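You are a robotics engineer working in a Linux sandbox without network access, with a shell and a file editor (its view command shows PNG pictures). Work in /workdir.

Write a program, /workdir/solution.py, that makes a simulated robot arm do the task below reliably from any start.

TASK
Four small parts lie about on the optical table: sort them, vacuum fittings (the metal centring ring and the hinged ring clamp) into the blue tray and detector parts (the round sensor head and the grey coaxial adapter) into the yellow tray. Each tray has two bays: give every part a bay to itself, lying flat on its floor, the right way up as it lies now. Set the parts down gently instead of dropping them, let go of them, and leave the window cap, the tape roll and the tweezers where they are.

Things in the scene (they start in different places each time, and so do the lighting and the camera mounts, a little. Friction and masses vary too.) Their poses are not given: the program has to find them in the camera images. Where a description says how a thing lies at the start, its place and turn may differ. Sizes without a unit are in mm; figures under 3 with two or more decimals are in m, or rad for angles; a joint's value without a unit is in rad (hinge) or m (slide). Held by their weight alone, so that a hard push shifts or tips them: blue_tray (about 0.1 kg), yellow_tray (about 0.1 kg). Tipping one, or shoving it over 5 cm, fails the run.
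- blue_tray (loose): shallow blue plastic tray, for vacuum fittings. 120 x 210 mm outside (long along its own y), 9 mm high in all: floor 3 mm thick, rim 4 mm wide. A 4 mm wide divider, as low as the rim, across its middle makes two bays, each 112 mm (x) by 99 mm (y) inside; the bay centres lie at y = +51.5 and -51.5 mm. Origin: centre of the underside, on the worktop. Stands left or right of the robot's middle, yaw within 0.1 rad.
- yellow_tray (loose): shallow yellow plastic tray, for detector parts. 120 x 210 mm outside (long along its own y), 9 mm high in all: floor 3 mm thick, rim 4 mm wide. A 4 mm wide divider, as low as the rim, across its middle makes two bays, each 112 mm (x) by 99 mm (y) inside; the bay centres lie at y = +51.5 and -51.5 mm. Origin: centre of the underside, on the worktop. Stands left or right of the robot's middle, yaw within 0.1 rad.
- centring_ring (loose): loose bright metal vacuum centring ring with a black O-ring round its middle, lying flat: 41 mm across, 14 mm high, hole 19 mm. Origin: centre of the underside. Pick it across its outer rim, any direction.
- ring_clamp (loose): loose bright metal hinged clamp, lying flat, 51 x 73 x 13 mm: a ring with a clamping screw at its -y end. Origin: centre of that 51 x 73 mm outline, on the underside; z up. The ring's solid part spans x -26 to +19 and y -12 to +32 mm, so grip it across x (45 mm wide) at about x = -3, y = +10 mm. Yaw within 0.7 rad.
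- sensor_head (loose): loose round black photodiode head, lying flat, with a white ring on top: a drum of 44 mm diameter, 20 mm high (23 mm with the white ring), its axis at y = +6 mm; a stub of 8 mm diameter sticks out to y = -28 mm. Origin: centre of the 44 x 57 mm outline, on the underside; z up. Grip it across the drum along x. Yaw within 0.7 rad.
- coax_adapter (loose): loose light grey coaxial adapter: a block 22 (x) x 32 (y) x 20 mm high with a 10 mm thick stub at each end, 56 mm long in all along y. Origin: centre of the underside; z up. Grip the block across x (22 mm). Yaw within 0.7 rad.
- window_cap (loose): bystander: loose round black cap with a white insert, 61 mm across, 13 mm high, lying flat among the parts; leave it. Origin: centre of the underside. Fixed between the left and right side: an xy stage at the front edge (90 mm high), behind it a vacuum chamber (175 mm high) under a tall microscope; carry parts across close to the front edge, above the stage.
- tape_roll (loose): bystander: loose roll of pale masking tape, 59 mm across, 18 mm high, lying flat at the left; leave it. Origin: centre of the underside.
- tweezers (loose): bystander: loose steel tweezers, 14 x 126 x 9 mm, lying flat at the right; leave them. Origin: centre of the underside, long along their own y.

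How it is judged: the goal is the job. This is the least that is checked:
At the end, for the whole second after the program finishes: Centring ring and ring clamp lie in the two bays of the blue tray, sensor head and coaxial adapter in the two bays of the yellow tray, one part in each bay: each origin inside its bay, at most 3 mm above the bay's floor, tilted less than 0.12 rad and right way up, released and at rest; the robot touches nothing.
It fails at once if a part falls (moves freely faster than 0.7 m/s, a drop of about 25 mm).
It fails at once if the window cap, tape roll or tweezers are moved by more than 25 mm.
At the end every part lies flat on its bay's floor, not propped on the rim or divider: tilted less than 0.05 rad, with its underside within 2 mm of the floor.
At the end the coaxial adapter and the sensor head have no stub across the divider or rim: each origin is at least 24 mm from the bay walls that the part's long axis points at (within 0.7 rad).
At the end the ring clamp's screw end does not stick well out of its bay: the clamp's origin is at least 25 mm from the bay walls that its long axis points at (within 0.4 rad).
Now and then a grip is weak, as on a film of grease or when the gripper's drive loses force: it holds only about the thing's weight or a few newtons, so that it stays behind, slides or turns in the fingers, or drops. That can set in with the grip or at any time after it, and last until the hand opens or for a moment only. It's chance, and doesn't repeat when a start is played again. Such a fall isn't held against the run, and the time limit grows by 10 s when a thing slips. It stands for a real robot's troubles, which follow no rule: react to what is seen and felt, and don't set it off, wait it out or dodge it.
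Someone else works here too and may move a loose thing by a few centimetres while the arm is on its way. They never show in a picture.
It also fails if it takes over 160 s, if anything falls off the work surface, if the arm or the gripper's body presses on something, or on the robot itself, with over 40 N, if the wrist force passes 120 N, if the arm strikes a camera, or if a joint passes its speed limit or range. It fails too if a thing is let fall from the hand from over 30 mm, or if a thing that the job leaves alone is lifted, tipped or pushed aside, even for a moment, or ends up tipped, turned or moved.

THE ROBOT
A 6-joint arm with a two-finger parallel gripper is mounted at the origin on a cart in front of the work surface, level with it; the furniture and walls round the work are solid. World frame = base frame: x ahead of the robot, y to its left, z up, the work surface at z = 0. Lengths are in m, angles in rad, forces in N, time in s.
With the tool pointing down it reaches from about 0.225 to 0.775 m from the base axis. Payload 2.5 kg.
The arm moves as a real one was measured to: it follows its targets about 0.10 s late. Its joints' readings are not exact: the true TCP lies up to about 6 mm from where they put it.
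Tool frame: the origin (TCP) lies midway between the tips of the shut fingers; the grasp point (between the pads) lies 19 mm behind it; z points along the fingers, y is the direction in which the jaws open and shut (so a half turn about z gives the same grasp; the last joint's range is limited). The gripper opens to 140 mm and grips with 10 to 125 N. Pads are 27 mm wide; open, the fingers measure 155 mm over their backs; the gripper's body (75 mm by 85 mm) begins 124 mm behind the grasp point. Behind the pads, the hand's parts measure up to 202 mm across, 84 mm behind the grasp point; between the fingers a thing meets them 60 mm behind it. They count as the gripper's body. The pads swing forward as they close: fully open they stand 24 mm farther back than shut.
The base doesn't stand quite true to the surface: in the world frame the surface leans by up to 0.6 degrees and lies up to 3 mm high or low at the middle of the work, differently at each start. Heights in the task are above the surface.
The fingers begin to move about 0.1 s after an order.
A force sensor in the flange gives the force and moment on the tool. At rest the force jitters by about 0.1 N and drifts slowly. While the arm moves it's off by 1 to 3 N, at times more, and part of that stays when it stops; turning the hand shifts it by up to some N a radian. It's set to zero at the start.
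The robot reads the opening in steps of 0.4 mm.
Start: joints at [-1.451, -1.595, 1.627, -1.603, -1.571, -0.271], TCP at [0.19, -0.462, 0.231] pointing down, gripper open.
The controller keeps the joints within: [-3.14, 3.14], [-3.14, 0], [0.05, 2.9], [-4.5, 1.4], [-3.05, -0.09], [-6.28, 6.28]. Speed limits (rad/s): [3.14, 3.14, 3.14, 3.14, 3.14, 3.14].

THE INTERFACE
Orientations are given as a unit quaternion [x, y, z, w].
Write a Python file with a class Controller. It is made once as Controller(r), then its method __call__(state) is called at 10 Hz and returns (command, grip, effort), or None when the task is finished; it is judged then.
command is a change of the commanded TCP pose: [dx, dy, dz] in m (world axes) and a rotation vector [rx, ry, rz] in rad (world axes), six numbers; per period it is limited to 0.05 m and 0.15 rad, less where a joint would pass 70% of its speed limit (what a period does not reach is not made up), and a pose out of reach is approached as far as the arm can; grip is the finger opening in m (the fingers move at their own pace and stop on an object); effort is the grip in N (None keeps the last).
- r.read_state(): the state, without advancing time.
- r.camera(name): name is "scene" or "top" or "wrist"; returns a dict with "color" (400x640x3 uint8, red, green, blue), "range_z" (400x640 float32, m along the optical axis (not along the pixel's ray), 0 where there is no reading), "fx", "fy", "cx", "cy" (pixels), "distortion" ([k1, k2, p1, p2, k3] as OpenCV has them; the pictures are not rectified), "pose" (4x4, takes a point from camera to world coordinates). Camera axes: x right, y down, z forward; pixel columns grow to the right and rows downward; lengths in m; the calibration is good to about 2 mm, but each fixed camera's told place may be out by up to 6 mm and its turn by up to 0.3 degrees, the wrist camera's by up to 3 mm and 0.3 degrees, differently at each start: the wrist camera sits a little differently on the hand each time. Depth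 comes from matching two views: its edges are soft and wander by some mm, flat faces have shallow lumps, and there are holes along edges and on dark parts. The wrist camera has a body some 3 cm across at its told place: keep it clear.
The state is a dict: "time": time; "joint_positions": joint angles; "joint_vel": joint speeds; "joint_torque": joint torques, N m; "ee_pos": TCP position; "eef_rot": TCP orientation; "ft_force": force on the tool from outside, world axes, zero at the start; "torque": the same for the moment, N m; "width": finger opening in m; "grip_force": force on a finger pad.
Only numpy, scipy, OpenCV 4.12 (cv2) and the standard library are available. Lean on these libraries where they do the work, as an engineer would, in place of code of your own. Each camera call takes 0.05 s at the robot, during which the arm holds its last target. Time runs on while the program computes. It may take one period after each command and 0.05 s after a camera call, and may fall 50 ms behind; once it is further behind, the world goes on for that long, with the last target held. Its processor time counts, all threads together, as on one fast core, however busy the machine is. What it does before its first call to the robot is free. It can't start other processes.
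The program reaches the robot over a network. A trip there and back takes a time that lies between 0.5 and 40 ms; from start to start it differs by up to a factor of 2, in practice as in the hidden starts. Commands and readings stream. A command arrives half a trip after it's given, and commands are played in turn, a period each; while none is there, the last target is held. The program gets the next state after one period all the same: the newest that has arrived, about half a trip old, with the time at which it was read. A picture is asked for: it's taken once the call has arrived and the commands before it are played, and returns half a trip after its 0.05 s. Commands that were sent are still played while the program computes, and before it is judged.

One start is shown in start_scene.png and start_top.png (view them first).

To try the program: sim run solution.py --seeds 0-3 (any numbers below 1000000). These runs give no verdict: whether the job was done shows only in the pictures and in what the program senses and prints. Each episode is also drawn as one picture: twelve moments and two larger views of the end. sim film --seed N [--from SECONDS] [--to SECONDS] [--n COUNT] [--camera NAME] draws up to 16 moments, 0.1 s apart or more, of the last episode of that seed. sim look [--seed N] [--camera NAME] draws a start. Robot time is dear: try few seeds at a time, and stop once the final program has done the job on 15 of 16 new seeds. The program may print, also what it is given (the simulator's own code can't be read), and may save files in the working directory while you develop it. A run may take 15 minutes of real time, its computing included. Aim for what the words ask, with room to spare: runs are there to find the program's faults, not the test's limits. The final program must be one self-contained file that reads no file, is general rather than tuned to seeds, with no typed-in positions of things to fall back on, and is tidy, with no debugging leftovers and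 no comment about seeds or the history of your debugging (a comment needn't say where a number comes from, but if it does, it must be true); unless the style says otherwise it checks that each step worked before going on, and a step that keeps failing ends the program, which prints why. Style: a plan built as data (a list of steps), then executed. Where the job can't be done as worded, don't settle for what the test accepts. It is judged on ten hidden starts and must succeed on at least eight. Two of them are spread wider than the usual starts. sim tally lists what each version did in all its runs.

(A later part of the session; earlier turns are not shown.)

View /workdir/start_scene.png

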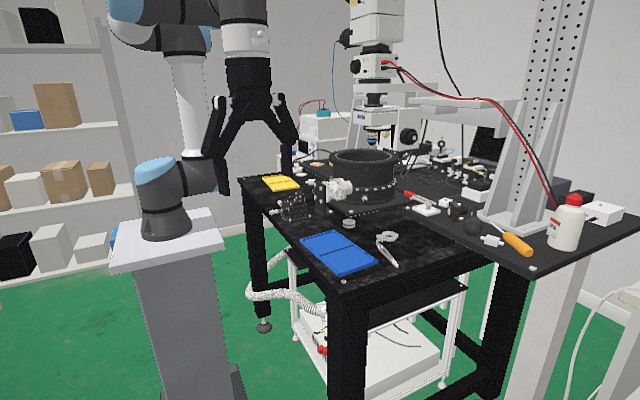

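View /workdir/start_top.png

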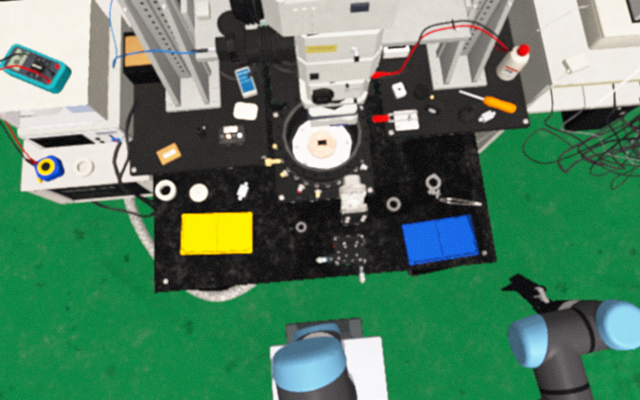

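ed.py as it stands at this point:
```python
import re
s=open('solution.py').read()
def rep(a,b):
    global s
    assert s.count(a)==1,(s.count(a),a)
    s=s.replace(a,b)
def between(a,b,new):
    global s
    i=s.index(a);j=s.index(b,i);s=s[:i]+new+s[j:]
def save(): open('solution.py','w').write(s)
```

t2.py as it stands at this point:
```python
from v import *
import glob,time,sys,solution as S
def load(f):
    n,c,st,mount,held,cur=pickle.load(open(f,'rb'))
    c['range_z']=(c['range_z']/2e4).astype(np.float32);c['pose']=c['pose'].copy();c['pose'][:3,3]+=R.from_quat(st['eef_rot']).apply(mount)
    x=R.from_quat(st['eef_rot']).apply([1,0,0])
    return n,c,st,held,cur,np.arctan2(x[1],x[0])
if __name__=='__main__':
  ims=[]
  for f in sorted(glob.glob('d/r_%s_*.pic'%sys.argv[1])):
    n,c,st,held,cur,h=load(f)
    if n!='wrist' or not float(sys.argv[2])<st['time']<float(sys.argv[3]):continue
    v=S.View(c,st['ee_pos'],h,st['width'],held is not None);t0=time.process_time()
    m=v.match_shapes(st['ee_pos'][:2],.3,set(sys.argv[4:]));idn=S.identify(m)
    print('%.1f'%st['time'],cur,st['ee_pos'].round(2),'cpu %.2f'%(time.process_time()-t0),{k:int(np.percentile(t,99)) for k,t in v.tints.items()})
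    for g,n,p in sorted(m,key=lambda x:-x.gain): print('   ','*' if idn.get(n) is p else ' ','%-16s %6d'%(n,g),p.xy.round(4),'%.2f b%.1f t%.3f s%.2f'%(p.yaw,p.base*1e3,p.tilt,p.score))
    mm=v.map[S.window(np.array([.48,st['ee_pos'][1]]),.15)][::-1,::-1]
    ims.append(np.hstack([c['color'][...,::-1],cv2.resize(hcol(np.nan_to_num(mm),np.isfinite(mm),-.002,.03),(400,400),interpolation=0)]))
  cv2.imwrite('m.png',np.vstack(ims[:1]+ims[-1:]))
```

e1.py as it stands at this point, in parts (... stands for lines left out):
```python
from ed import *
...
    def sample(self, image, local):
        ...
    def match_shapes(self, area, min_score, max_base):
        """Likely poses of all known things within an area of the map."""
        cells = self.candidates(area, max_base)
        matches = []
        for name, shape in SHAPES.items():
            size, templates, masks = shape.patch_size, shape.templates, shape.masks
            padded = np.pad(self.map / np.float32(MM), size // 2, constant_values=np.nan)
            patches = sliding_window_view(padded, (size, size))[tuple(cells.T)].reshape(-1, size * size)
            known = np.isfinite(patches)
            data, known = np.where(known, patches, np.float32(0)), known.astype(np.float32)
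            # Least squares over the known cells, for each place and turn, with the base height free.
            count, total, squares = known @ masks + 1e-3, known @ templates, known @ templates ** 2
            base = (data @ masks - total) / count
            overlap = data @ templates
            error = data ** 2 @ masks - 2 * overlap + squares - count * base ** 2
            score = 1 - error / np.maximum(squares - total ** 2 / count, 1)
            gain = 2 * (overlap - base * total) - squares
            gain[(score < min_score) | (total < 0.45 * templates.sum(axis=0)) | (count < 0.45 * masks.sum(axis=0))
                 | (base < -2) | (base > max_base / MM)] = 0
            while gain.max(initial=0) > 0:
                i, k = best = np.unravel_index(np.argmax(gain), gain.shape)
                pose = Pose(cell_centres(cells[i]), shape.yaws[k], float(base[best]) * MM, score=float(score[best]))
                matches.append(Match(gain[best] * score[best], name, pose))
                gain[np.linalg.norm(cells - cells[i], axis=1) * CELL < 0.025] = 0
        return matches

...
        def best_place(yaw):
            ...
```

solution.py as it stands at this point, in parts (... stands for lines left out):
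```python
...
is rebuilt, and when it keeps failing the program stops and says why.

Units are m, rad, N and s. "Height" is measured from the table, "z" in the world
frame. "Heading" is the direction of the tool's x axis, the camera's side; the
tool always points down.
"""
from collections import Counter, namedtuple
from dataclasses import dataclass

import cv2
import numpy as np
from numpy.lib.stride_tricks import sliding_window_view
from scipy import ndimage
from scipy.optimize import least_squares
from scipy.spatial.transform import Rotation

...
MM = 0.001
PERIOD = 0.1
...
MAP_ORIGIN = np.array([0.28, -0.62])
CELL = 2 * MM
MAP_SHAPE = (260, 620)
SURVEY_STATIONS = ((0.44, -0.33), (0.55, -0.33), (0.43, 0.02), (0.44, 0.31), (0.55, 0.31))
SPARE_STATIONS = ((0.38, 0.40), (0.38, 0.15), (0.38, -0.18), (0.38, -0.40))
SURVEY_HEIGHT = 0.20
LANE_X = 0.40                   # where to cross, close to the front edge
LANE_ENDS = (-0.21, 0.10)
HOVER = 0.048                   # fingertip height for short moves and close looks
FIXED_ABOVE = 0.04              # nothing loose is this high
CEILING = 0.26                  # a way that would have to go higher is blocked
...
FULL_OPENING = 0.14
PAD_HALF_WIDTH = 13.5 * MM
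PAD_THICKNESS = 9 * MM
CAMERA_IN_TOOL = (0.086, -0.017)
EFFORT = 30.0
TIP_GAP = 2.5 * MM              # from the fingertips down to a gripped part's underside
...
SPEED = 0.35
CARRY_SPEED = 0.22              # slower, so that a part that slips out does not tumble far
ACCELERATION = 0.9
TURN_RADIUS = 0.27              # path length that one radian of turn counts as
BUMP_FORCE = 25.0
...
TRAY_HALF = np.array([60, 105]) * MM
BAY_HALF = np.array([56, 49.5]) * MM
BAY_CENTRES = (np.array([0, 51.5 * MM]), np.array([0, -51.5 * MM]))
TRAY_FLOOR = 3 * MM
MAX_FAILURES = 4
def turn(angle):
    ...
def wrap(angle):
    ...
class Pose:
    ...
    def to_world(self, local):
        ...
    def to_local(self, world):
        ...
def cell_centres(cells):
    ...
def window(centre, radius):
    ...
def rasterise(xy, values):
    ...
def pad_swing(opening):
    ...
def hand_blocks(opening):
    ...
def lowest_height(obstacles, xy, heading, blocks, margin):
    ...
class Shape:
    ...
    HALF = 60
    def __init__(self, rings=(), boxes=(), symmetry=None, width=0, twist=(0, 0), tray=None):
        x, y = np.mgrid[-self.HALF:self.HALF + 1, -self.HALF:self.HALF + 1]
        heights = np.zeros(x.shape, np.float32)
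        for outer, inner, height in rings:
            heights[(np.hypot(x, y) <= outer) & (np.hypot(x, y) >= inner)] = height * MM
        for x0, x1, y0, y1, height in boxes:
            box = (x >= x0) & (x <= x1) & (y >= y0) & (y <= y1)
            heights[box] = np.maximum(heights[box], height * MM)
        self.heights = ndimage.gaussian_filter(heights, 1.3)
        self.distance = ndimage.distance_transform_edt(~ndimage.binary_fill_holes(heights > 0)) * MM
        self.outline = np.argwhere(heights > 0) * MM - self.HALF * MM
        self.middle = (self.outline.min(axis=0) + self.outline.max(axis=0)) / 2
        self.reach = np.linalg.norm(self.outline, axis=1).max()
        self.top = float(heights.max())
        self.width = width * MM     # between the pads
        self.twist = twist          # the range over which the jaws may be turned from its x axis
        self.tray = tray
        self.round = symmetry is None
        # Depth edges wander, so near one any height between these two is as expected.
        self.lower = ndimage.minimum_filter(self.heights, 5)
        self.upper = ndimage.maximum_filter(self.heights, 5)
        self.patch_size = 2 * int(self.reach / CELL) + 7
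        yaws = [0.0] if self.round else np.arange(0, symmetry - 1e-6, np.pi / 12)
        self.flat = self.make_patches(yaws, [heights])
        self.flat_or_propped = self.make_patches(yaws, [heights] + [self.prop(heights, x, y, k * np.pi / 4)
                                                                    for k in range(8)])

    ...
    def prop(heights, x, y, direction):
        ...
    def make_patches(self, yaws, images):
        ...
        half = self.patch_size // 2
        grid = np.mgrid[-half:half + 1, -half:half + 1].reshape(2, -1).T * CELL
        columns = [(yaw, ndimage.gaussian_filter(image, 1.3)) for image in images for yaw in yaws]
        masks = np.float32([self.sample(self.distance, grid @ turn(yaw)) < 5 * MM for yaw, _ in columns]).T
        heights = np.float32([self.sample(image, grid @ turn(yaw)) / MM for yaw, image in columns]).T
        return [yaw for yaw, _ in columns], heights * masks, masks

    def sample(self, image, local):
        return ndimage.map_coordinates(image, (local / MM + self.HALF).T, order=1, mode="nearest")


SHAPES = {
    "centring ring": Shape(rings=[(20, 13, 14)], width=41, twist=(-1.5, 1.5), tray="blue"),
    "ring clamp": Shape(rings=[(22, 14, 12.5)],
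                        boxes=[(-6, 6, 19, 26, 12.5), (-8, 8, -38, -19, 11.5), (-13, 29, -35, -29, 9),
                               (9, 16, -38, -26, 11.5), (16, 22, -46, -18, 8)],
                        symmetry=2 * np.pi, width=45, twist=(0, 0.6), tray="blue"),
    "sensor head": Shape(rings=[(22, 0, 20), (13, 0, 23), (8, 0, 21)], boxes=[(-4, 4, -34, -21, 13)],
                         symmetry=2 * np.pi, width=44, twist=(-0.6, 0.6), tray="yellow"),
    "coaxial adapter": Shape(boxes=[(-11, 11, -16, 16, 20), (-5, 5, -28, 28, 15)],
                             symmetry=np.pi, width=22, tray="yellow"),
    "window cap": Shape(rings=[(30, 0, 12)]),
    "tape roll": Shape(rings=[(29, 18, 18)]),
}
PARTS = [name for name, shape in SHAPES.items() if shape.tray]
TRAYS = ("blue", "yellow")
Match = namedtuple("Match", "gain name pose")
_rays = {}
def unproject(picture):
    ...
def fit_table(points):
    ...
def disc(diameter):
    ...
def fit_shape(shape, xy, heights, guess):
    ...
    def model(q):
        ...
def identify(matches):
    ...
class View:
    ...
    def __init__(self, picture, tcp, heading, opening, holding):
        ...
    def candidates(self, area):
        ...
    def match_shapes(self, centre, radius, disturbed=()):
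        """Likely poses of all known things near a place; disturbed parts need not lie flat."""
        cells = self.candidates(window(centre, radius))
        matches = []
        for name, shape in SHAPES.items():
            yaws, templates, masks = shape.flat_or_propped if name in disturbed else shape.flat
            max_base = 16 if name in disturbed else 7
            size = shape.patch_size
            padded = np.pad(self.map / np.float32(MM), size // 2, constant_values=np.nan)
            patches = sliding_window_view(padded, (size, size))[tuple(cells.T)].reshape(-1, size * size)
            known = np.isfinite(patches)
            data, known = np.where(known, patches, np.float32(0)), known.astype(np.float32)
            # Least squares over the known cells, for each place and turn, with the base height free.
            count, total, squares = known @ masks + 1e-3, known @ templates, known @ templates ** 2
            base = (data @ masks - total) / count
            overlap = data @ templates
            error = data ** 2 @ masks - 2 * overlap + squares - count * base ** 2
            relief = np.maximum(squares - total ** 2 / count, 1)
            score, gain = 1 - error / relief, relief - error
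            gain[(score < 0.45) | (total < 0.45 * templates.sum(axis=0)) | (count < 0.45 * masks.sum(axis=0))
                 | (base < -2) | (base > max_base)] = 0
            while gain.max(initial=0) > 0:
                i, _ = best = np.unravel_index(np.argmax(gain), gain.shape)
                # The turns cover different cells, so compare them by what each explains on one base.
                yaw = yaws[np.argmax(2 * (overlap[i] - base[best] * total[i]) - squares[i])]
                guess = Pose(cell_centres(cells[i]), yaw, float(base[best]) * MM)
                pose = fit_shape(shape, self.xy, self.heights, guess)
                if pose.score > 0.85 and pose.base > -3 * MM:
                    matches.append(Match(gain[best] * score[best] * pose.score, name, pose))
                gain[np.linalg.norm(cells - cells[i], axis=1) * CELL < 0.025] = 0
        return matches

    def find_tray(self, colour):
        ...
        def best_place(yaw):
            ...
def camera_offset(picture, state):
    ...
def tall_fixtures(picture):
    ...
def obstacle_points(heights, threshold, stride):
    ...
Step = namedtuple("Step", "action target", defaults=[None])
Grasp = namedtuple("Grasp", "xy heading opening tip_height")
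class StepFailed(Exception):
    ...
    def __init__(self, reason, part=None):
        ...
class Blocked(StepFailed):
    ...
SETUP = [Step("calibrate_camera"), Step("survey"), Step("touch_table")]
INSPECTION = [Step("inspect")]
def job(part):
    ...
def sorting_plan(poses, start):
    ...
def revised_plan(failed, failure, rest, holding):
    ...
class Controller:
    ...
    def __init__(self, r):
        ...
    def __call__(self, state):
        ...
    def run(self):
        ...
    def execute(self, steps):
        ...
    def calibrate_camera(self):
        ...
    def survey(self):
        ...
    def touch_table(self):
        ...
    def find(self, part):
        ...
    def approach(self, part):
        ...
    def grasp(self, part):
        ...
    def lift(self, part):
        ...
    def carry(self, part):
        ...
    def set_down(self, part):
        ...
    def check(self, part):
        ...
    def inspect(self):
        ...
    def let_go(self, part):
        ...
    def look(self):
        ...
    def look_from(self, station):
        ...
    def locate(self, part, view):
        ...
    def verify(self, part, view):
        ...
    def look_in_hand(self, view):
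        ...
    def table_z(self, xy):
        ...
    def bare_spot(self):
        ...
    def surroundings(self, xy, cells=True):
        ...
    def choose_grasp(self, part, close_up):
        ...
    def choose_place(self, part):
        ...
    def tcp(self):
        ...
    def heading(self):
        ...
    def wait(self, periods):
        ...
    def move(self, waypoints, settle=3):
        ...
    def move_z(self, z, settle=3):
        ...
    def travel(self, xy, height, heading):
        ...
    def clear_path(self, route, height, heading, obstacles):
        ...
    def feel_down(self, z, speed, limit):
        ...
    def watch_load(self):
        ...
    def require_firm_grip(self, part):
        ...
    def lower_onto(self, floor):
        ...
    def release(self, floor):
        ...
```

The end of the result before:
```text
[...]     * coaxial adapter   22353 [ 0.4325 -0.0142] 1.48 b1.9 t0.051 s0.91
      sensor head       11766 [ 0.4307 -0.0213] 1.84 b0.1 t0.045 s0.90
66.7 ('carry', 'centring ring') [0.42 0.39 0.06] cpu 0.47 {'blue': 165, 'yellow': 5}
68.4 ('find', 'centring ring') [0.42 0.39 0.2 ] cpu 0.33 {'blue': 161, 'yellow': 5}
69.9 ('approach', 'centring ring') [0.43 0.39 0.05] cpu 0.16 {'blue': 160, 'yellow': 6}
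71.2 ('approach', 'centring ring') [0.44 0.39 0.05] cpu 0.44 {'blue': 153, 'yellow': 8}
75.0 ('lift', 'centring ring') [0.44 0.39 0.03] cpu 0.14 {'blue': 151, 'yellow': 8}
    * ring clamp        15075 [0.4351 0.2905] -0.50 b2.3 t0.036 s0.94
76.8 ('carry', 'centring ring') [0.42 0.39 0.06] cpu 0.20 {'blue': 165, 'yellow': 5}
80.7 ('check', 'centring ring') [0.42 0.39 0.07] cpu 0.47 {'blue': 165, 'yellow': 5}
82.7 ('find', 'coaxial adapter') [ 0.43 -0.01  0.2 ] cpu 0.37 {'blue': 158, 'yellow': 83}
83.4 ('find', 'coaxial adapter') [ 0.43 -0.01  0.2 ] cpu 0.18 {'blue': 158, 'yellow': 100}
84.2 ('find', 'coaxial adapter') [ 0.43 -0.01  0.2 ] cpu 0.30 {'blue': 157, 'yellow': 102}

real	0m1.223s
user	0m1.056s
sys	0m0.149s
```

```bash
cd /workdir; cat > e8.py <<'E'
from ed import *
between("        yaws = [0.0] if self.round","    def sample(",'''        self.yaws = [0.0] if self.round else np.arange(0, symmetry - 1e-6, np.pi / 12)
        self.flat = self.make_patches([None])
        self.flat_or_propped = self.make_patches([None, *np.arange(8) * np.pi / 4])

    def make_patches(self, props):
        """Map patches (heights in mm, and masks) as columns: every turn for each of the props.

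        A prop is the direction in which the thing leans on a tray's rim, or None if it lies flat.
        """
        half = self.patch_size // 2
        grid = np.mgrid[-half:half + 1, -half:half + 1].reshape(2, -1).T * CELL
        patches, masks = [], []
        for prop, yaw in product(props, self.yaws):
            heights = self.sample(self.heights, grid @ turn(yaw))
            if prop is not None:
                along, solid = grid @ turn(prop)[:, 0], heights > self.top / 3
                heights += solid * 11 * MM * (along - along[solid].min()) / np.ptp(along[solid])
            masks.append(self.sample(self.distance, grid @ turn(yaw)) < 5 * MM)
            patches.append(heights / MM * masks[-1])
        return np.float32(patches).T, np.float32(masks).T

''')
rep("yaws, templates, masks = shape.flat_or","templates, masks = shape.flat_or")
rep("i, _ = best =","i, k = best =")
rep("                yaw = yaws[np.argmax(2 * (overlap[i] - base[best] * total[i]) - squares[i])]\n","""                explained = 2 * (overlap[i] - base[best] * total[i]) - squares[i]
                yaw = shape.yaws[np.argmax(explained.reshape(-1, len(shape.yaws))[k // len(shape.yaws)])]
""")
rep("from dataclasses import dataclass\n","from dataclasses import dataclass\nfrom itertools import product\n")
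save()
E
python3 e8.py; export OPENBLAS_NUM_THREADS=1; python3 t2.py 17145_1511 95 101 "centring ring";  python3 t2.py 17145_1512 0 90 "ring clamp" "coaxial adapter" "sensor head" | grep -v '\*.*s\(1.00\|0.9[5-9]\)' | grep -B1 '^   '; cat solution.py | sed -n '130,460p'
```

```bash
cd /workdir; sed -n '460,1000p' solution.py
```

```text
95.8 ('find', 'centring ring') [0.55 0.31 0.2 ] cpu 0.53 {'blue': 1, 'yellow': 126}
    * tape roll         40361 [0.6107 0.4275] 0.11 b-0.2 t0.001 s1.00
    * sensor head       26741 [0.4896 0.2089] -1.50 b2.8 t0.006 s1.00
    * coaxial adapter   21842 [0.4748 0.3092] 1.75 b4.4 t0.016 s1.00
    * window cap        13467 [0.6137 0.1893] 0.03 b-0.8 t0.012 s0.99
97.3 ('find', 'centring ring') [0.38 0.4  0.2 ] cpu 0.16 {'blue': 1, 'yellow': 125}
    * sensor head       27910 [0.4895 0.2113] -1.45 b3.0 t0.022 s1.00
    * coaxial adapter   19207 [0.4751 0.3102] 1.70 b4.8 t0.074 s1.00
100.2 ('approach', 'centring ring') [ 0.46 -0.26  0.05] cpu 0.11 {'blue': 164, 'yellow': 7}
    * centring ring     18815 [ 0.4649 -0.2574] 0.02 b6.2 t0.344 s0.99
3.3 ('survey',) [ 0.55 -0.33  0.2 ] cpu 0.52 {'blue': 1, 'yellow': 131}
      coaxial adapter    8355 [ 0.6059 -0.3461] -0.05 b1.6 t0.095 s0.97
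--
25.0 ('lift', 'ring clamp') [0.51 0.3  0.03] cpu 0.42 {'blue': 164, 'yellow': 7}
    * ring clamp         5299 [0.4242 0.1314] -2.79 b1.2 t0.036 s0.88
      centring ring      3478 [0.4262 0.1314] -0.19 b0.3 t0.016 s0.99
--
65.0 ('lift', 'centring ring') [0.42 0.13 0.03] cpu 0.40 {'blue': 160, 'yellow': 6}
    * coaxial adapter   22850 [ 0.4325 -0.0142] 1.48 b1.9 t0.051 s0.91
      sensor head       11766 [ 0.4307 -0.0213] 1.84 b0.1 t0.045 s0.90
    """Lowest TCP height at which the blocks, widened by the margin, clear the obstacles."""
    local = (obstacles[:, :2] - xy) @ turn(heading)
    lowest = -np.inf
    for x, y, half_x, half_y, bottom in blocks:
        under = (abs(local[:, 0] - x) < half_x + margin) & (abs(local[:, 1] - y) < half_y + margin)
        lowest = max(lowest, obstacles[under, 2].max(initial=-np.inf) - bottom)
    return lowest


# ------------------------------------------------------------------ shapes

class Shape:
    """A thing seen from above, with its origin at the point where it is gripped.

    Sizes are given in mm: rings as (outer radius, inner radius, height) and boxes
    as (x from, x to, y from, y to, height).
    """
    HALF = 60

    def __init__(self, rings=(), boxes=(), symmetry=None, width=0, twist=(0, 0), tray=None):
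        x, y = np.mgrid[-self.HALF:self.HALF + 1, -self.HALF:self.HALF + 1]
        heights = np.zeros(x.shape, np.float32)
        for outer, inner, height in rings:
            heights[(np.hypot(x, y) <= outer) & (np.hypot(x, y) >= inner)] = height * MM
        for x0, x1, y0, y1, height in boxes:
            box = (x >= x0) & (x <= x1) & (y >= y0) & (y <= y1)
            heights[box] = np.maximum(heights[box], height * MM)
        self.heights = ndimage.gaussian_filter(heights, 1.3)
        self.distance = ndimage.distance_transform_edt(~ndimage.binary_fill_holes(heights > 0)) * MM
        self.outline = np.argwhere(heights > 0) * MM - self.HALF * MM
        self.middle = (self.outline.min(axis=0) + self.outline.max(axis=0)) / 2
        self.reach = np.linalg.norm(self.outline, axis=1).max()
        self.top = float(heights.max())
        self.width = width * MM     # between the pads
        self.twist = twist          # the range over which the jaws may be turned from its x axis
        self.tray = tray
        self.round = symmetry is None
        # Depth edges wander, so near one any height between these two is as expected.
        self.lower = ndimage.minimum_filter(self.heights, 5)
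        self.upper = ndimage.maximum_filter(self.heights, 5)
        self.patch_size = 2 * int(self.reach / CELL) + 7
        self.yaws = [0.0] if self.round else np.arange(0, symmetry - 1e-6, np.pi / 12)
        self.flat = self.make_patches([None])
        self.flat_or_propped = self.make_patches([None, *np.arange(8) * np.pi / 4])

    def make_patches(self, props):
        """Map patches (heights in mm, and masks) as columns: every turn for each of the props.

        A prop is the direction in which the thing leans on a tray's rim, or None if it lies flat.
        """
        half = self.patch_size // 2
        grid = np.mgrid[-half:half + 1, -half:half + 1].reshape(2, -1).T * CELL
        patches, masks = [], []
        for prop, yaw in product(props, self.yaws):
            heights = self.sample(self.heights, grid @ turn(yaw))
            if prop is not None:
                along, solid = grid @ turn(prop)[:, 0], heights > self.top / 3
                heights += solid * 11 * MM * (along - along[solid].min()) / np.ptp(along[solid])
            masks.append(self.sample(self.distance, grid @ turn(yaw)) < 5 * MM)
            patches.append(heights / MM * masks[-1])
        return np.float32(patches).T, np.float32(masks).T

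    def sample(self, image, local):
        return ndimage.map_coordinates(image, (local / MM + self.HALF).T, order=1, mode="nearest")


SHAPES = {
    "centring ring": Shape(rings=[(20, 13, 14)], width=41, twist=(-1.5, 1.5), tray="blue"),
    "ring clamp": Shape(rings=[(22, 14, 12.5)],
                        boxes=[(-6, 6, 19, 26, 12.5), (-8, 8, -38, -19, 11.5), (-13, 29, -35, -29, 9),
                               (9, 16, -38, -26, 11.5), (16, 22, -46, -18, 8)],
                        symmetry=2 * np.pi, width=45, twist=(0, 0.6), tray="blue"),
    "sensor head": Shape(rings=[(22, 0, 20), (13, 0, 23), (8, 0, 21)], boxes=[(-4, 4, -34, -21, 13)],
                         symmetry=2 * np.pi, width=44, twist=(-0.6, 0.6), tray="yellow"),
    "coaxial adapter": Shape(boxes=[(-11, 11, -16, 16, 20), (-5, 5, -28, 28, 15)],
                             symmetry=np.pi, width=22, tray="yellow"),
    "window cap": Shape(rings=[(30, 0, 12)]),
    "tape roll": Shape(rings=[(29, 18, 18)]),
}
PARTS = [name for name, shape in SHAPES.items() if shape.tray]
TRAYS = ("blue", "yellow")


# -------------------------------------------------------------- perception

Match = namedtuple("Match", "gain name pose")
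_rays = {}


def unproject(picture):
    """World points of a picture's pixels, and the depth step round each (infinite in holes)."""
    depth = picture["range_z"]
    lens = (picture["fx"], picture["fy"], picture["cx"], picture["cy"])
    if lens not in _rays:
        matrix = np.array([[lens[0], 0, lens[2]], [0, lens[1], lens[3]], [0, 0, 1]])
        pixels = np.indices(depth.shape, np.float32)[::-1].reshape(2, -1).T.copy()
        rays = cv2.undistortPoints(pixels[:, None], matrix, np.asarray(picture["distortion"]))
        _rays[lens] = np.dstack([rays.reshape(*depth.shape, 2), np.ones_like(depth)])
    depth = cv2.medianBlur(depth, 3)
    pose = np.asarray(picture["pose"], np.float32)
    points = cv2.transform(_rays[lens] * depth[..., None], pose[:3])
    step = cv2.morphologyEx(depth, cv2.MORPH_GRADIENT, np.ones((3, 3), np.uint8))
    return points, np.where(depth > 0, step, np.inf)


def fit_table(points):
    """The plane z = a x + b y + c that most points near z = 0 lie on."""
    points = points[(abs(points[:, 2]) < 0.025) & (points[:, 0] > MAP_ORIGIN[0])]
    if len(points) < 2000:
        raise StepFailed("the table is not in view")
    points = points[::len(points) // 2000].astype(float)
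    design = np.c_[points[:, :2], np.ones(len(points))]
    triples = np.random.default_rng(0).integers(len(points), size=(150, 3))
    planes = (np.linalg.pinv(design[triples]) @ points[triples, 2, None])[..., 0]
    errors = design @ planes.T - points[:, 2, None]
    votes = (abs(errors) < MM).sum(axis=0) - (errors > 2 * MM).sum(axis=0)
    plane = planes[np.argmax(votes)]
    for _ in range(3):
        near = abs(design @ plane - points[:, 2]) < 1.2 * MM
        plane = np.linalg.lstsq(design[near], points[near, 2], rcond=None)[0]
    return plane


def disc(diameter):
    size = int(diameter / CELL) | 1
    return cv2.getStructuringElement(cv2.MORPH_ELLIPSE, (size, size))


def fit_shape(shape, xy, heights, guess):
    """Refine a pose against measured heights; its score is the share of relief explained."""
    near = np.linalg.norm(xy - guess.xy, axis=1) < shape.reach + 8 * MM
    xy, heights = xy[near], heights[near]
    near = shape.sample(shape.distance, guess.to_local(xy)) < 5 * MM
    if near.sum() < 300:
        return Pose(guess.xy, guess.yaw, guess.base, score=0.0)
    stride = max(1, near.sum() // 2000)
    xy, heights = xy[near][::stride], heights[near][::stride]

    def model(q):
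        return shape.sample(shape.heights, Pose(q[:2] * MM + guess.xy, guess.yaw + q[2] / 30).to_local(xy))

    q = least_squares(lambda q: (model(q) + guess.base - heights) / MM + q[3], np.full(4, 0.1),
                      loss="soft_l1", f_scale=1.5, diff_step=1e-2, xtol=1e-3, max_nfev=20).x
    pose = Pose(q[:2] * MM + guess.xy, wrap(guess.yaw + q[2] / 30), guess.base)
    relief, lower, upper = (shape.sample(image, pose.to_local(xy))
                            for image in (shape.heights, shape.lower, shape.upper))
    ground = guess.base + q[3] * MM

    # The underside is the plane that the top faces, less their own height, lie on.
    top = (relief > 0.8 * shape.top) & (relief > 0.93 * upper) & (heights > ground + 0.3 * shape.top)
    if top.sum() < 30:
        return Pose(guess.xy, guess.yaw, guess.base, score=0.0)
    design = np.c_[pose.to_local(xy), np.ones(len(xy))]
    plane = least_squares(lambda p: design[top] @ p - (heights - relief)[top], [0, 0, ground],
                          jac=lambda p: design[top], loss="soft_l1", f_scale=0.7 * MM).x
    pose.base, pose.tilt = plane[2], np.hypot(*plane[:2])

    underside = design @ plane
    lowest = np.where(lower > shape.top / 2, underside, min(ground, underside.min())) + lower
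    highest = np.where(upper > shape.top / 2, underside, ground) + upper
    errors = np.minimum(abs(heights - np.clip(heights, lowest, highest)), shape.top)
    pose.score = 1 - np.mean(errors ** 2) / np.var(relief)
    return pose


def identify(matches):
    """Give each thing its best match, and each place one thing."""
    found = {}
    for _, name, pose in sorted(matches, key=lambda match: -match.gain):
        if name not in found and all(np.linalg.norm(pose.xy - other.xy) > 25 * MM for other in found.values()):
            found[name] = pose
    return found


class View:
    """A wrist picture, turned into heights above the table, with the hand left out."""

    def __init__(self, picture, tcp, heading, opening, holding):
        points, step = unproject(picture)
        smooth = cv2.morphologyEx((step < 9 * MM).view(np.uint8), cv2.MORPH_OPEN, np.ones((3, 3), np.uint8)) > 0
        self.eye = picture["pose"][:3, 3]
        to_hand = np.eye(3, 4, dtype=np.float32)
        to_hand[:2, :2] = turn(heading).T
        to_hand[:, 3] = -to_hand[:, :3] @ tcp
        x, y, z = cv2.split(cv2.transform(points, to_hand))
        measured = picture["range_z"] > 0
        hand = measured & (abs(x) < 0.035) & (abs(y) < opening / 2 + np.where(z > 0.04, 0.08, 0.03)) & (z > -5 * MM)
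        load = np.zeros_like(hand)
        if holding:
            hand &= (abs(y) > opening / 2 - MM) & (abs(x) < 0.018) | (z > 0.035)
            load = measured & (np.hypot(x, y) < 0.055) & (z > -min(0.06, tcp[2] / 2))
        hand, load = (cv2.dilate(mask.view(np.uint8), np.ones((13, 13), np.uint8)) > 0 for mask in (hand, load))
        self.all_points = points[smooth & ~hand]

        free = smooth & ~hand & ~load
        points = points[free]
        red, green, blue = picture["color"][free].astype(np.float32).T
        self.tints = {"blue": np.minimum(blue - red, 3 * (blue - green)),
                      "yellow": np.minimum(red, green) - blue}
        self.plane = fit_table(points[np.maximum(*self.tints.values()) < 70])
        self.xy = points[:, :2]
        self.heights = points[:, 2] - self.xy @ self.plane[:2] - self.plane[2]
        self.map = rasterise(self.xy, np.maximum(self.heights, -5 * MM))
        # Soft edges trail off into slopes that are not there; obstacles are judged without them.
        firm = step[free] < 3.5 * MM
        self.firm_map = rasterise(self.xy[firm], np.maximum(self.heights[firm], -5 * MM))

    def candidates(self, area):
        """Cells of an area that lie well inside something standing up from its surroundings."""
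        heights = np.nan_to_num(self.map[area], nan=-1)
        ground = cv2.dilate(cv2.erode(np.where(heights > -3 * MM, heights, np.float32(1)), disc(0.07)), disc(0.07))
        raised = (heights > ground + 7 * MM) & (heights > 9.5 * MM) & (heights < FIXED_ABOVE)
        solid = cv2.morphologyEx(raised.view(np.uint8), cv2.MORPH_CLOSE, disc(0.046))
        return np.argwhere(cv2.erode(solid, disc(0.014))) + (area[0].start, area[1].start)

    def match_shapes(self, centre, radius, disturbed=()):
        """Likely poses of all known things near a place; disturbed parts need not lie flat."""
        cells = self.candidates(window(centre, radius))
        matches = []
        for name, shape in SHAPES.items():
            templates, masks = shape.flat_or_propped if name in disturbed else shape.flat
            max_base = 16 if name in disturbed else 7
            size = shape.patch_size
            padded = np.pad(self.map / np.float32(MM), size // 2, constant_values=np.nan)
            patches = sliding_window_view(padded, (size, size))[tuple(cells.T)].reshape(-1, size * size)
            known = np.isfinite(patches)
            data, known = np.where(known, patches, np.float32(0)), known.astype(np.float32)
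            # Least squares over the known cells, for each place and turn, with the base height free.
            count, total, squares = known @ masks + 1e-3, known @ templates, known @ templates ** 2
            base = (data @ masks - total) / count
            overlap = data @ templates
            error = data ** 2 @ masks - 2 * overlap + squares - count * base ** 2
            relief = np.maximum(squares - total ** 2 / count, 1)
            score, gain = 1 - error / relief, relief - error
            gain[(score < 0.45) | (total < 0.45 * templates.sum(axis=0)) | (count < 0.45 * masks.sum(axis=0))
                 | (base < -2) | (base > max_base)] = 0
            while gain.max(initial=0) > 0:
                i, k = best = np.unravel_index(np.argmax(gain), gain.shape)
                # The turns cover different cells, so compare them by what each explains on one base.
                explained = 2 * (overlap[i] - base[best] * total[i]) - squares[i]
                yaw = shape.yaws[np.argmax(explained.reshape(-1, len(shape.yaws))[k // len(shape.yaws)])]
                guess = Pose(cell_centres(cells[i]), yaw, float(base[best]) * MM)
                pose = fit_shape(shape, self.xy, self.heights, guess)
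                if pose.score > 0.85 and pose.base > -3 * MM:
                    matches.append(Match(gain[best] * score[best] * pose.score, name, pose))
                gain[np.linalg.norm(cells - cells[i], axis=1) * CELL < 0.025] = 0
        return matches

    def find_tray(self, colour):
        """The tray's pose, scored by how much of it is in view, or None."""
        tint = self.tints[colour]
        known = self.heights < 10 * MM
        strong = known & (self.heights > 1.5 * MM) & (tint > 40)
        if strong.sum() < 3000:
            return None
        painted = (tint > 0.5 * np.percentile(tint[strong], 75)) & (self.heights > 1.5 * MM)
        area = window(np.median(self.xy[strong], axis=0), 0.19)
        votes = np.nan_to_num(rasterise(self.xy[known], np.where(painted[known], 1, -1))[area])
        grid = np.dstack(np.mgrid[-62:63, -62:63]) * CELL

        def best_place(yaw):
            x, y = cv2.split(abs(cv2.transform(grid, turn(yaw).T)) - TRAY_HALF)
            kernel = np.clip(0.5 - np.maximum(x, y) / CELL, 0, 1)
            scores = cv2.filter2D(votes, -1, kernel / kernel.sum(), borderType=cv2.BORDER_CONSTANT)
            _, score, _, (j, i) = cv2.minMaxLoc(scores)
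            return Pose(cell_centres((area[0].start + i, area[1].start + j)), yaw, score=score)

        best = max(map(best_place, np.linspace(-0.4, 0.4, 9)), key=lambda pose: pose.score)
        best = max(map(best_place, best.yaw + np.linspace(-0.06, 0.06, 7)), key=lambda pose: pose.score)
        return best if best.score > 0.25 else None


def camera_offset(picture, state):
    """How far the wrist camera's told place is out across the tool, judged by the open pads."""
    points, step = unproject(picture)
    x, y, z = ((points[step < 9 * MM] - state["ee_pos"]) @ Rotation.from_quat(state["eef_rot"]).as_matrix()).T
    pads = (z > -0.075) & (z < -0.04) & (abs(x) < 0.025) & (abs(abs(y) - state["width"] / 2) < 0.015)
    if pads.sum() < 300:
        raise StepFailed("the fingers are not in view")
    edge = np.percentile(x[pads], 97)
    faces = pads & (x < edge - 5 * MM) & (x > edge - 20 * MM)
    sides = [y[faces & (y * side > 0)] for side in (1, -1)]
    if min(map(len, sides)) < 50:
        raise StepFailed("the pads are not in view")
    offset = np.array([PAD_HALF_WIDTH - edge, -(np.median(sides[0]) + np.median(sides[1])) / 2])
    return np.clip(offset, -5 * MM, 5 * MM)


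def tall_fixtures(picture):
    """Points (x, y, height) on the tall equipment, from the top camera."""
    points, step = unproject(picture)
    points = points[ndimage.binary_erosion(step < 0.04) & (points[..., 2] > 0.1) & (points[..., 0] > 0.47)]
    heights = np.nan_to_num(rasterise(points[:, :2], points[:, 2]))
    return obstacle_points(ndimage.maximum_filter(heights, 11), 0.1, 5)


def obstacle_points(heights, threshold, stride):
    """Points (x, y, height) of a map's high cells, thinned out by the stride."""
    heights = ndimage.maximum_filter(heights, stride)[::stride, ::stride]
    high = heights > threshold
    return np.c_[cell_centres(np.argwhere(high) * stride), heights[high]]


# ---------------------------------------------------------------- the plan

Step = namedtuple("Step", "action target", defaults=[None])
Grasp = namedtuple("Grasp", "xy heading opening tip_height")


class StepFailed(Exception):
    """A step did not reach its aim; `part` names a part that has to be done again."""

    def __init__(self, reason, part=None):
        super().__init__(reason)
        self.part = part


class Blocked(StepFailed):
    """There is no room for the fingers beside a part."""


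SETUP = [Step("calibrate_camera"), Step("survey"), Step("touch_table")]
INSPECTION = [Step("inspect")]


def job(part):
    return [Step(action, part) for action in ("approach", "grasp", "lift", "carry", "set_down", "check")]


def sorting_plan(poses, start):
    """One job for each part, always going on to the nearest."""
```

```text
    """One job for each part, always going on to the nearest."""
    steps, left = [], list(PARTS)
    while left:
        part = min(left, key=lambda name: np.linalg.norm(poses[name].xy - start))
        left.remove(part)
        steps += job(part)
        start = poses[SHAPES[part].tray].xy
    return steps + INSPECTION


def revised_plan(failed, failure, rest, holding):
    """The steps to go on with after a failure."""
    if holding and failed.action == "set_down":
        return [Step("carry", failed.target), failed] + rest
    part = failure.part or (None if holding else failed.target)
    if part is None:
        return [failed] + rest
    others = [step for step in rest if step.target not in (part, None)]
    again = [Step("find", part)] + job(part)
    if isinstance(failure, Blocked):
        return others + again + INSPECTION
    return [Step("let_go", part)] + again + others + INSPECTION


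# ---------------------------------------------------------- the controller

class Controller:
    """Steps are generators that yield one pose change for each control period."""

    def __init__(self, r):
        self.robot = r
        self.state = None
        self.target = None              # commanded x, y, z, heading
        self.grip = FULL_OPENING
        self.mount = np.zeros(3)        # correction of the camera's place, tool frame
        self.map = np.zeros(MAP_SHAPE, np.float32)
        self.fresh = np.zeros(MAP_SHAPE, bool)      # cells seen in the newest picture
        self.fixtures = np.empty((0, 3))
        self.planes = []                # (where seen, table plane)
        self.poses = {}                 # of parts and trays, as last seen
        self.chosen = None              # the grasp under way
        self.held = None                # name of the part in the hand
        self.in_hand = None             # its pose relative to the TCP
        self.askew = False              # whether it has tipped in the fingers
        self.disturbed = set()          # parts that may no longer lie flat
        self.fallen = set()             # parts that have dropped from the fingers
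        self.program = self.run()

    def __call__(self, state):
        self.state = state
        if self.target is None:
            self.target = np.r_[self.tcp, self.heading]
        change = next(self.program, None)
        if change is None:
            return None
        self.target = self.target + change
        return np.r_[change[:3], 0, 0, change[3]], float(self.grip), EFFORT

    def run(self):
        if (yield from self.execute(SETUP)):
            if (yield from self.execute(sorting_plan(self.poses, self.tcp[:2]))):
                print("All four parts lie in their bays.")
                for part in sorted(self.fallen):
                    print(f"The {part} fell on the way; which side of it is up has not been checked.")

    def execute(self, steps):
        failures = Counter()
        while steps:
            step, steps = steps[0], steps[1:]
            arguments = [] if step.target is None else [step.target]
            try:
                yield from getattr(self, step.action)(*arguments)
            except StepFailed as failure:
                label = " ".join([step.action, *arguments])
                print(f"{self.state['time']:.1f} s: {label}: {failure}")
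                failures[step] += 1
                if failures[step] >= MAX_FAILURES:
                    print(f"Giving up: '{label}' failed {MAX_FAILURES} times, last because {failure}.")
                    return False
                steps = revised_plan(step, failure, steps, self.held is not None)
        return True

    # ----- steps

    def calibrate_camera(self):
        """Map the tall equipment and correct the wrist camera's place across the tool."""
        yield from self.wait(1)
        self.fixtures = tall_fixtures(self.robot.camera("top"))
        self.mount[:2] = camera_offset(self.robot.camera("wrist"), self.state)

    def survey(self):
        """Look over the whole table for the parts and the trays."""
        matches, trays = [], {}
        for count, station in enumerate(SURVEY_STATIONS + SPARE_STATIONS, 1):
            view = yield from self.look_from(station)
            matches += view.match_shapes(np.array(station), 0.3)
            for colour in TRAYS:
                tray = view.find_tray(colour)
                if tray and (colour not in trays or tray.score > trays[colour].score):
                    trays[colour] = tray
            self.poses = {**identify(matches), **trays}
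            missing = [name for name in (*PARTS, *TRAYS) if name not in self.poses]
            if not missing and count >= len(SURVEY_STATIONS):
                return
        raise StepFailed("not found: " + ", ".join(missing))

    def touch_table(self):
        """Correct the camera's place along the tool by feeling for a bare spot of the table."""
        self.grip = 0.0
        yield from self.travel(self.bare_spot(), HOVER, 0.0)
        self.look()
        spot = self.target[:2]
        if self.map[window(spot, 0.025)].max() > 3 * MM:
            raise StepFailed("the spot to touch is not bare")
        table = self.table_z(spot)
        yield from self.move_z(table + 6 * MM)
        contact = yield from self.feel_down(table - 7 * MM, 0.006, 2.0)
        yield from self.move_z(table + HOVER, settle=0)
        if contact is None or abs(contact - table) > 5.5 * MM:
            raise StepFailed("the table was not felt where it was seen")
        self.mount[2] -= contact - table

    def find(self, part):
        """Search for a part, starting where it was last seen."""
        last = self.poses[part].xy
        stations = sorted(SURVEY_STATIONS + SPARE_STATIONS, key=lambda station: np.linalg.norm(station - last))
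        self.grip = FULL_OPENING
        self.disturbed.add(part)
        others = [Match(np.inf, name, pose) for name, pose in self.poses.items() if name in SHAPES and name != part]
        for station in [(np.clip(last[0], 0.42, 0.48), last[1]), *stations]:
            view = yield from self.look_from(station)
            pose = identify(others + view.match_shapes(np.array(station), 0.3, {part})).get(part)
            if pose:
                self.poses[part] = pose
                return
        raise StepFailed("it is not to be seen on the table")

    def approach(self, part):
        """Hover over the part with the jaws lined up, following it if it has been moved."""
        self.chosen = self.choose_grasp(part, close_up=False)
        for _ in range(5):
            aim = self.chosen
            self.grip = aim.opening
            yield from self.travel(aim.xy, HOVER + max(self.poses[part].base, 0), aim.heading)
            self.locate(part, self.look())
            self.chosen = self.choose_grasp(part, close_up=True)
            if np.linalg.norm(self.chosen.xy - aim.xy) < 8 * MM and abs(self.chosen.heading - aim.heading) < 0.35:
                return
        raise StepFailed("it does not stay in one place", part)

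    def grasp(self, part):
        """Feel the way down beside the part and shut the fingers on it."""
        shape, grasp = SHAPES[part], self.chosen
        table = self.table_z(grasp.xy)
        z = table + grasp.tip_height + pad_swing(shape.width)
        self.grip = grasp.opening
        above = table + self.poses[part].base + 0.03
        yield from self.move([np.r_[grasp.xy, above, grasp.heading]])
        if (yield from self.feel_down(z, 0.02, 4.0)) is not None:
            raise StepFailed("the fingers met something on the way down", part)
        for opening in np.arange(grasp.opening, shape.width - 6 * MM, -8 * MM)[1:]:
            self.grip = opening
            yield from self.wait(1)
        self.grip = 0.0
        yield from self.wait(5)
        if not -8 * MM < self.state["width"] - shape.width < 4 * MM:
            raise StepFailed(f"the fingers shut to {self.state['width'] / MM:.0f} mm", part)
        self.require_firm_grip(part)
        pose = self.poses[part]
        self.held, self.askew = part, False
        self.in_hand = Pose(np.zeros(2), pose.yaw - grasp.heading, table + pose.base - z)

    def lift(self, part):
        """Raise the part a little and see that it has come along as it was gripped."""
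        yield from self.move_z(self.target[2] + 0.022)
        gripped = self.in_hand
        self.look_in_hand(self.look())
        slid = gripped.base - self.in_hand.base > 2 * MM or np.linalg.norm(self.in_hand.xy) > 7 * MM
        lay_flat = self.poses[part].tilt < 0.08
        if lay_flat and (slid or self.askew):
            raise StepFailed("it has slipped in the fingers", part)
        self.require_firm_grip(part)

    def carry(self, part):
        """Bring the part over a free bay, following the tray if it has been moved."""
        colour = SHAPES[part].tray
        xy, heading = self.choose_place(part)
        for _ in range(4):
            yield from self.travel(xy, HOVER + 0.01, heading)
            view = self.look()
            self.look_in_hand(view)
            tray = view.find_tray(colour)
            if tray is None:
                tray = (yield from self.look_from((LANE_X + 0.03, xy[1]))).find_tray(colour)
            if tray is None:
                raise StepFailed(f"the {colour} tray is not in view")
            self.poses[colour] = tray
            xy, heading = self.choose_place(part)
            if (np.linalg.norm(xy - self.target[:2]) < 6 * MM and abs(heading - self.target[3]) < 0.15
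                    and self.target[2] < 2 * HOVER):
                return
        raise StepFailed(f"the {colour} tray does not stay in one place")

    def set_down(self, part):
        """Stand the part on the bay's floor and only then let go."""
        xy, heading = self.choose_place(part)
        yield from self.move([np.r_[xy, self.target[2], heading]], settle=0)
        gap = yield from self.lower_onto(TRAY_FLOOR)
        if gap > 3 * MM and not self.askew:
            yield from self.move_z(self.target[2] + 0.025)
            raise StepFailed("it touched something above the bay's floor")
        yield from self.release(TRAY_FLOOR)

    def check(self, part):
        """See that the part lies flat in its bay."""
        yield from self.move_z(self.table_z(self.target[:2]) + HOVER + 0.02)
        view = self.look()
        colour = SHAPES[part].tray
        self.poses[colour] = view.find_tray(colour) or self.poses[colour]
        self.verify(part, view)

    def inspect(self):
        """A last look at both trays, the nearer one first."""
        self.grip = FULL_OPENING
        for colour in sorted(TRAYS, key=lambda name: np.linalg.norm(self.poses[name].xy - self.tcp[:2])):
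            yield from self.travel(self.poses[colour].xy - (0.02, 0), 0.12, 0.0)
            view = self.look()
            tray = view.find_tray(colour)
            if tray is None:
                raise StepFailed(f"the {colour} tray is not in view")
            self.poses[colour] = tray
            for part in PARTS:
                if SHAPES[part].tray == colour:
                    self.verify(part, view)

    def let_go(self, part):
        """Get the hand empty and clear after a failure."""
        if self.held:
            floor = max(self.poses[part].base, 0)
            yield from self.lower_onto(floor)
            yield from self.release(floor)
        elif self.grip == 0 and self.chosen:
            self.grip = self.chosen.opening
            yield from self.wait(4)
        yield from self.move_z(max(self.target[2], self.table_z(self.target[:2]) + HOVER), settle=0)

    # ----- seeing

    def look(self):
        """Take a wrist picture and bring the height map up to date."""
        picture = dict(self.robot.camera("wrist"))
        picture["pose"] = np.array(picture["pose"], float)
        picture["pose"][:3, 3] += Rotation.from_quat(self.state["eef_rot"]).apply(self.mount)
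        view = View(picture, self.tcp, self.heading, self.state["width"], self.held is not None)
        nearby = ndimage.maximum_filter(np.nan_to_num(view.firm_map, nan=-1), 3)
        self.fresh = nearby > -1
        update = np.where(np.isfinite(view.firm_map), view.firm_map, np.where(self.fresh, nearby, self.map))
        # Fixed equipment stays in the map, also where a later picture looks in under it.
        self.map = np.where(self.map > FIXED_ABOVE, np.maximum(self.map, update), update)
        self.planes.append((self.tcp[:2], view.plane))
        return view

    def look_from(self, station):
        yield from self.travel(np.array(station), SURVEY_HEIGHT, 0.0)
        return self.look()

    def locate(self, part, view):
        """Measure a part's pose near where it was last seen."""
        pose = identify(view.match_shapes(self.poses[part].xy, 0.11, self.disturbed & {part})).get(part)
        if pose is None:
            raise StepFailed(f"the {part} is not where it was", part)
        self.poses[part] = pose

    def verify(self, part, view):
        self.locate(part, view)
        pose, shape = self.poses[part], SHAPES[part]
        outline = self.poses[shape.tray].to_local(pose.to_world(shape.outline))
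        if max((BAY_HALF - abs(outline - centre)).min() for centre in BAY_CENTRES) < 3 * MM:
            raise StepFailed(f"the {part} is not well inside a bay", part)
        if pose.tilt > 0.1 or abs(pose.base - TRAY_FLOOR) > 3 * MM:
            raise StepFailed(f"the {part} does not lie flat", part)

    def look_in_hand(self, view):
        """Measure how the part sits in the fingers, and note whether it has tipped."""
        shape, hand, last = SHAPES[self.held], Pose(self.tcp[:2], self.heading), self.in_hand
        underside = self.tcp[2] + last.base
        # What lies below the part is drawn back along its ray, so that the part seems to stand on it.
        rays = view.all_points - view.eye
        points = view.eye + rays * np.minimum(1, (underside - view.eye[2]) / rays[:, 2:])
        pose = fit_shape(shape, points[:, :2], points[:, 2] - underside,
                         Pose(hand.to_world(last.xy), last.yaw + hand.yaw))
        self.askew = pose.score < 0.8 or pose.base < -8 * MM or pose.tilt > 0.15
        if not self.askew:
            yaw = last.yaw if shape.round else pose.yaw - hand.yaw
            self.in_hand = Pose(hand.to_local(pose.xy), yaw, last.base + min(pose.base + MM, 0))

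    def table_z(self, xy):
        """The table's z, from the nearest and newest picture of it."""
        if not self.planes:
            return 0.0
        _, plane = min(self.planes[::-1], key=lambda seen: int(np.linalg.norm(seen[0] - xy) / 0.04))
        return plane[:2] @ xy + plane[2]

    # ----- choosing

    def bare_spot(self):
        """The nearest place with bare table all round it."""
        room = ndimage.distance_transform_edt((abs(self.map) < 2.5 * MM) & (self.map != 0)) * CELL
        spots = cell_centres(np.argwhere(room >= min(0.05, 0.9 * room.max())))
        return spots[np.argmin(np.linalg.norm(spots - (0.5, self.tcp[1]), axis=1))]

    def surroundings(self, xy, cells=True):
        """Points (x, y, height) of what stands near a place, within the given cells of the map."""
        area = window(xy, 0.14)
        high = ((self.map > 2 * MM) & cells)[area]
        return np.c_[cell_centres(np.argwhere(high) + (area[0].start, area[1].start)), self.map[area][high]]

    def choose_grasp(self, part, close_up):
        """The heading and opening that leave the most room, with the tips as low as they can go."""
        shape, pose = SHAPES[part], self.poses[part]
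        obstacles = [self.fixtures]
        # The part is not its own obstacle; older or farther pictures show it a few mm off.
        for cells, blur in ((self.fresh, 5 * MM if close_up else 11 * MM), (~self.fresh, 11 * MM)):
            points = self.surroundings(pose.xy, cells)
            apart = shape.sample(shape.distance, pose.to_local(points[:, :2])) > blur
            obstacles.append(points[apart | (points[:, 2] > pose.base + shape.top + 0.02)])
        obstacles = np.concatenate(obstacles)
        tall = obstacles[obstacles[:, 2] > 0.03]
        close = obstacles[np.linalg.norm(obstacles[:, :2] - pose.xy, axis=1) < 0.06]
        across = self.target[3] if shape.round else pose.yaw + np.pi / 2
        lowest_tip = max(pose.base, 0) + TIP_GAP
        options = []
        for twist in np.arange(shape.twist[0], shape.twist[1] + 0.01, 0.15):
            for heading in wrap(across + twist + np.array([0, np.pi])):
                cost = 0.5 * abs(heading) + 0.3 * abs(heading - self.target[3])
                cost += 0 if shape.round else 6 * abs(twist)
                for gap, margin, penalty in ((9, 7, 0), (7, 4.5, 2), (5, 3, 4), (3.5, 2, 7)):
                    opening = shape.width + 2 * gap * MM
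                    fingers, *body = hand_blocks(opening)
                    tip = max(lowest_tip,
                              lowest_height(close, pose.xy, heading, [fingers], margin * MM) + 1.5 * MM,
                              lowest_height(tall, pose.xy, heading, body, 2 * margin * MM) + 5 * MM)
                    if tip < pose.base + shape.top - 3.5 * MM:
                        options.append((cost + penalty + (tip - lowest_tip) / MM,
                                        Grasp(pose.xy, heading, opening, tip)))
        if not options:
            raise Blocked("there is no room for the fingers", part)
        return min(options, key=lambda option: option[0])[1]

    def choose_place(self, part):
        """TCP place and heading that put the part in the middle of a free bay, lengthwise."""
        shape, tray = SHAPES[part], self.poses[SHAPES[part].tray]
        others = [tray.to_local(self.poses[name].xy) for name in PARTS if name != part]
        bays = [tray.to_world(centre) for centre in BAY_CENTRES
                if not any(np.all(abs(other - centre) < BAY_HALF) for other in others)]
        lengthwise = 0.0 if shape.round else (np.pi / 2 - self.in_hand.yaw + np.pi / 2) % np.pi - np.pi / 2
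        middle = np.zeros(2) if shape.round else shape.middle
        options = []
        for bay in bays:
            obstacles = np.r_[self.surroundings(bay), self.fixtures]
            obstacles = obstacles[obstacles[:, 2] > 0.03]
            for extra in (0, np.pi, np.pi / 2, -np.pi / 2):
                heading = wrap(tray.yaw + lengthwise + extra)
                xy = bay - turn(heading) @ self.in_hand.to_world(middle)
                if lowest_height(obstacles, xy, heading, hand_blocks(shape.width + 0.014), 0.01) < 0:
                    options.append((np.linalg.norm(xy - self.target[:2]) + abs(extra), xy, heading))
        if not options:
            raise StepFailed(f"the {shape.tray} tray has no free bay")
        return min(options, key=lambda option: option[0])[1:]

    # ----- moving

    @property
    def tcp(self):
        return np.asarray(self.state["ee_pos"], float)

    @property
    def heading(self):
        x_axis = Rotation.from_quat(self.state["eef_rot"]).apply([1, 0, 0])
        return np.arctan2(x_axis[1], x_axis[0])

    def wait(self, periods):
        for _ in range(periods):
            yield np.zeros(4)

    def move(self, waypoints, settle=3):
        """Follow waypoints (x, y, z, heading) smoothly, watching the load and the wrist force."""
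        path = np.array([self.target, *waypoints])
        along = np.r_[0, np.cumsum(np.linalg.norm(np.diff(path, axis=0) * (1, 1, 1, TURN_RADIUS), axis=1) + 1e-9)]
        speed = min(CARRY_SPEED if self.held else SPEED, np.sqrt(along[-1] * ACCELERATION))
        steady = np.linspace(0, along[-1], int(np.ceil(along[-1] / speed / PERIOD)) + 1)
        ramp = int(np.ceil(speed / ACCELERATION / PERIOD))
        progress = np.convolve(np.r_[steady, np.full(ramp, along[-1])], np.ones(ramp) / ramp, "full")
        progress = progress[1:len(steady) + ramp - 1]
        poses = np.transpose([np.interp(progress, along, column) for column in path.T])
        force = np.array(self.state["ft_force"])
        for pose in [*poses, *[path[-1]] * settle]:
            yield pose - self.target
            self.watch_load()
            if np.linalg.norm(self.state["ft_force"] - force) > BUMP_FORCE:
                yield np.r_[self.tcp - self.target[:3], 0] + (0, 0, 0.01, 0)
                yield from self.wait(3)
                raise StepFailed("the hand bumped into something")
        if settle and np.linalg.norm(self.tcp - self.target[:3]) > 3 * MM:
            yield from self.wait(3)
            self.target = np.r_[self.tcp, self.target[3] + wrap(self.heading - self.target[3])]
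            if np.linalg.norm(self.tcp - path[-1, :3]) > 3 * MM:
                raise StepFailed("the arm did not arrive")

    def move_z(self, z, settle=3):
        yield from self.move([np.r_[self.target[:2], z, self.target[3]]], settle)

    def travel(self, xy, height, heading):
        """Go to a place by the best of a few routes, keeping low but clear of the equipment."""
        start = self.target[:2]
        routes = [[start, xy],
                  [start, (LANE_X, start[1]), (LANE_X, xy[1]), xy],
                  [start, (LANE_X, np.clip(start[1], *LANE_ENDS)), (LANE_X, np.clip(xy[1], *LANE_ENDS)), xy]]
        obstacles = np.r_[obstacle_points(self.map, 0.03, 4), self.fixtures]
        cost, path = min((self.clear_path(np.array(route), height, heading, obstacles) for route in routes),
                         key=lambda option: option[0])
        if not np.isfinite(cost):
            raise StepFailed("the way is blocked")
        yield from self.move(path)

    def clear_path(self, route, height, heading, obstacles):
        """Cost and waypoints of a route, lifted over whatever stands in its way."""
        along = np.r_[0, np.cumsum(np.linalg.norm(np.diff(route, axis=0), axis=1) + 1e-6)]
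        count = int(max(along[-1] / 0.01, abs(heading - self.target[3]) / 0.1)) + 2
        steps = np.linspace(0, along[-1], count)
        xy = np.transpose([np.interp(steps, along, column) for column in route.T])
        headings = np.linspace(self.target[3], heading, count)
        blocks = hand_blocks(self.state["width"] if self.held else max(self.grip, self.state["width"]))
        if self.held:
            reach = SHAPES[self.held].reach
            blocks.append((0, 0, reach, SHAPES[self.held].width / 2 + 8 * MM, -reach if self.askew else -5 * MM))
        needed = np.array([lowest_height(obstacles, *place, blocks, 0.015) for place in zip(xy, headings)]) + 0.018
        needed = np.maximum(needed, HOVER)
        slopes = (needed - abs(steps[:, None] - steps)).max(axis=1)
        slopes = ndimage.uniform_filter1d(ndimage.maximum_filter1d(slopes, 5), 5)
        table = np.linspace(self.table_z(route[0]), self.table_z(route[-1]), count)
        direct = np.linspace(self.target[2], table[-1] + height, count)
        z = np.maximum(table + slopes, direct)
        path = np.r_[np.c_[xy, z, headings], [[*route[-1], direct[-1], heading]]]
        cost = along[-1] + 6 * max(needed.max(), min(height, self.target[2]))
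        return (cost if needed.max() < CEILING else np.inf), path

    def feel_down(self, z, speed, limit):
        """Sink to z. On feeling the force limit, stop and return the z at which it was felt."""
        start = self.state["ft_force"][2]
        periods = int(np.ceil(max(self.target[2] - z, 0) / speed / PERIOD))
        for _ in range(periods + 2):
            yield np.array([0, 0, np.clip(z - self.target[2], -speed * PERIOD, 0), 0])
            self.watch_load()
            if self.state["ft_force"][2] - start > limit:
                contact = self.tcp[2]
                yield np.array([0, 0, contact - self.target[2], 0])
                yield from self.wait(1)
                return contact
        return None

    def watch_load(self):
        """Notice at once when the part has left the fingers."""
        if self.held and self.state["width"] < SHAPES[self.held].width - 12 * MM:
            part, self.held = self.held, None
            self.poses[part] = Pose(self.tcp[:2], 0.0)
            self.fallen.add(part)
            raise StepFailed("it has dropped from the fingers", part)

    def require_firm_grip(self, part):
        if self.state["grip_force"] < EFFORT / 3:
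            raise StepFailed("the grip is weak", part)

    def lower_onto(self, floor):
        """Lower the held part until it is felt to stand; returns how much too early that was."""
        z = self.table_z(self.target[:2]) + floor - self.in_hand.base
        contact = None
        if self.askew:
            # Enough force is allowed for the floor to turn the part level again.
            yield from self.wait(2)
            contact = yield from self.feel_down(z + 3 * MM, 0.012, 10.0)
        else:
            yield from self.move_z(z + 8 * MM)
        if contact is None:
            yield from self.feel_down(z - 2.5 * MM, 0.006, 2.0)
        return self.tcp[2] - z

    def release(self, floor):
        """Ease the fingers open, noting where the part was left."""
        part = self.held
        hand = Pose(self.tcp[:2], self.heading)
        self.poses[part] = Pose(hand.to_world(self.in_hand.xy), self.in_hand.yaw + hand.yaw, floor)
        self.held = None
        width = self.state["width"]
        for extra in (2, 6, 12):
            self.grip = width + extra * MM
            yield from self.wait(1)
        yield from self.wait(2)
```

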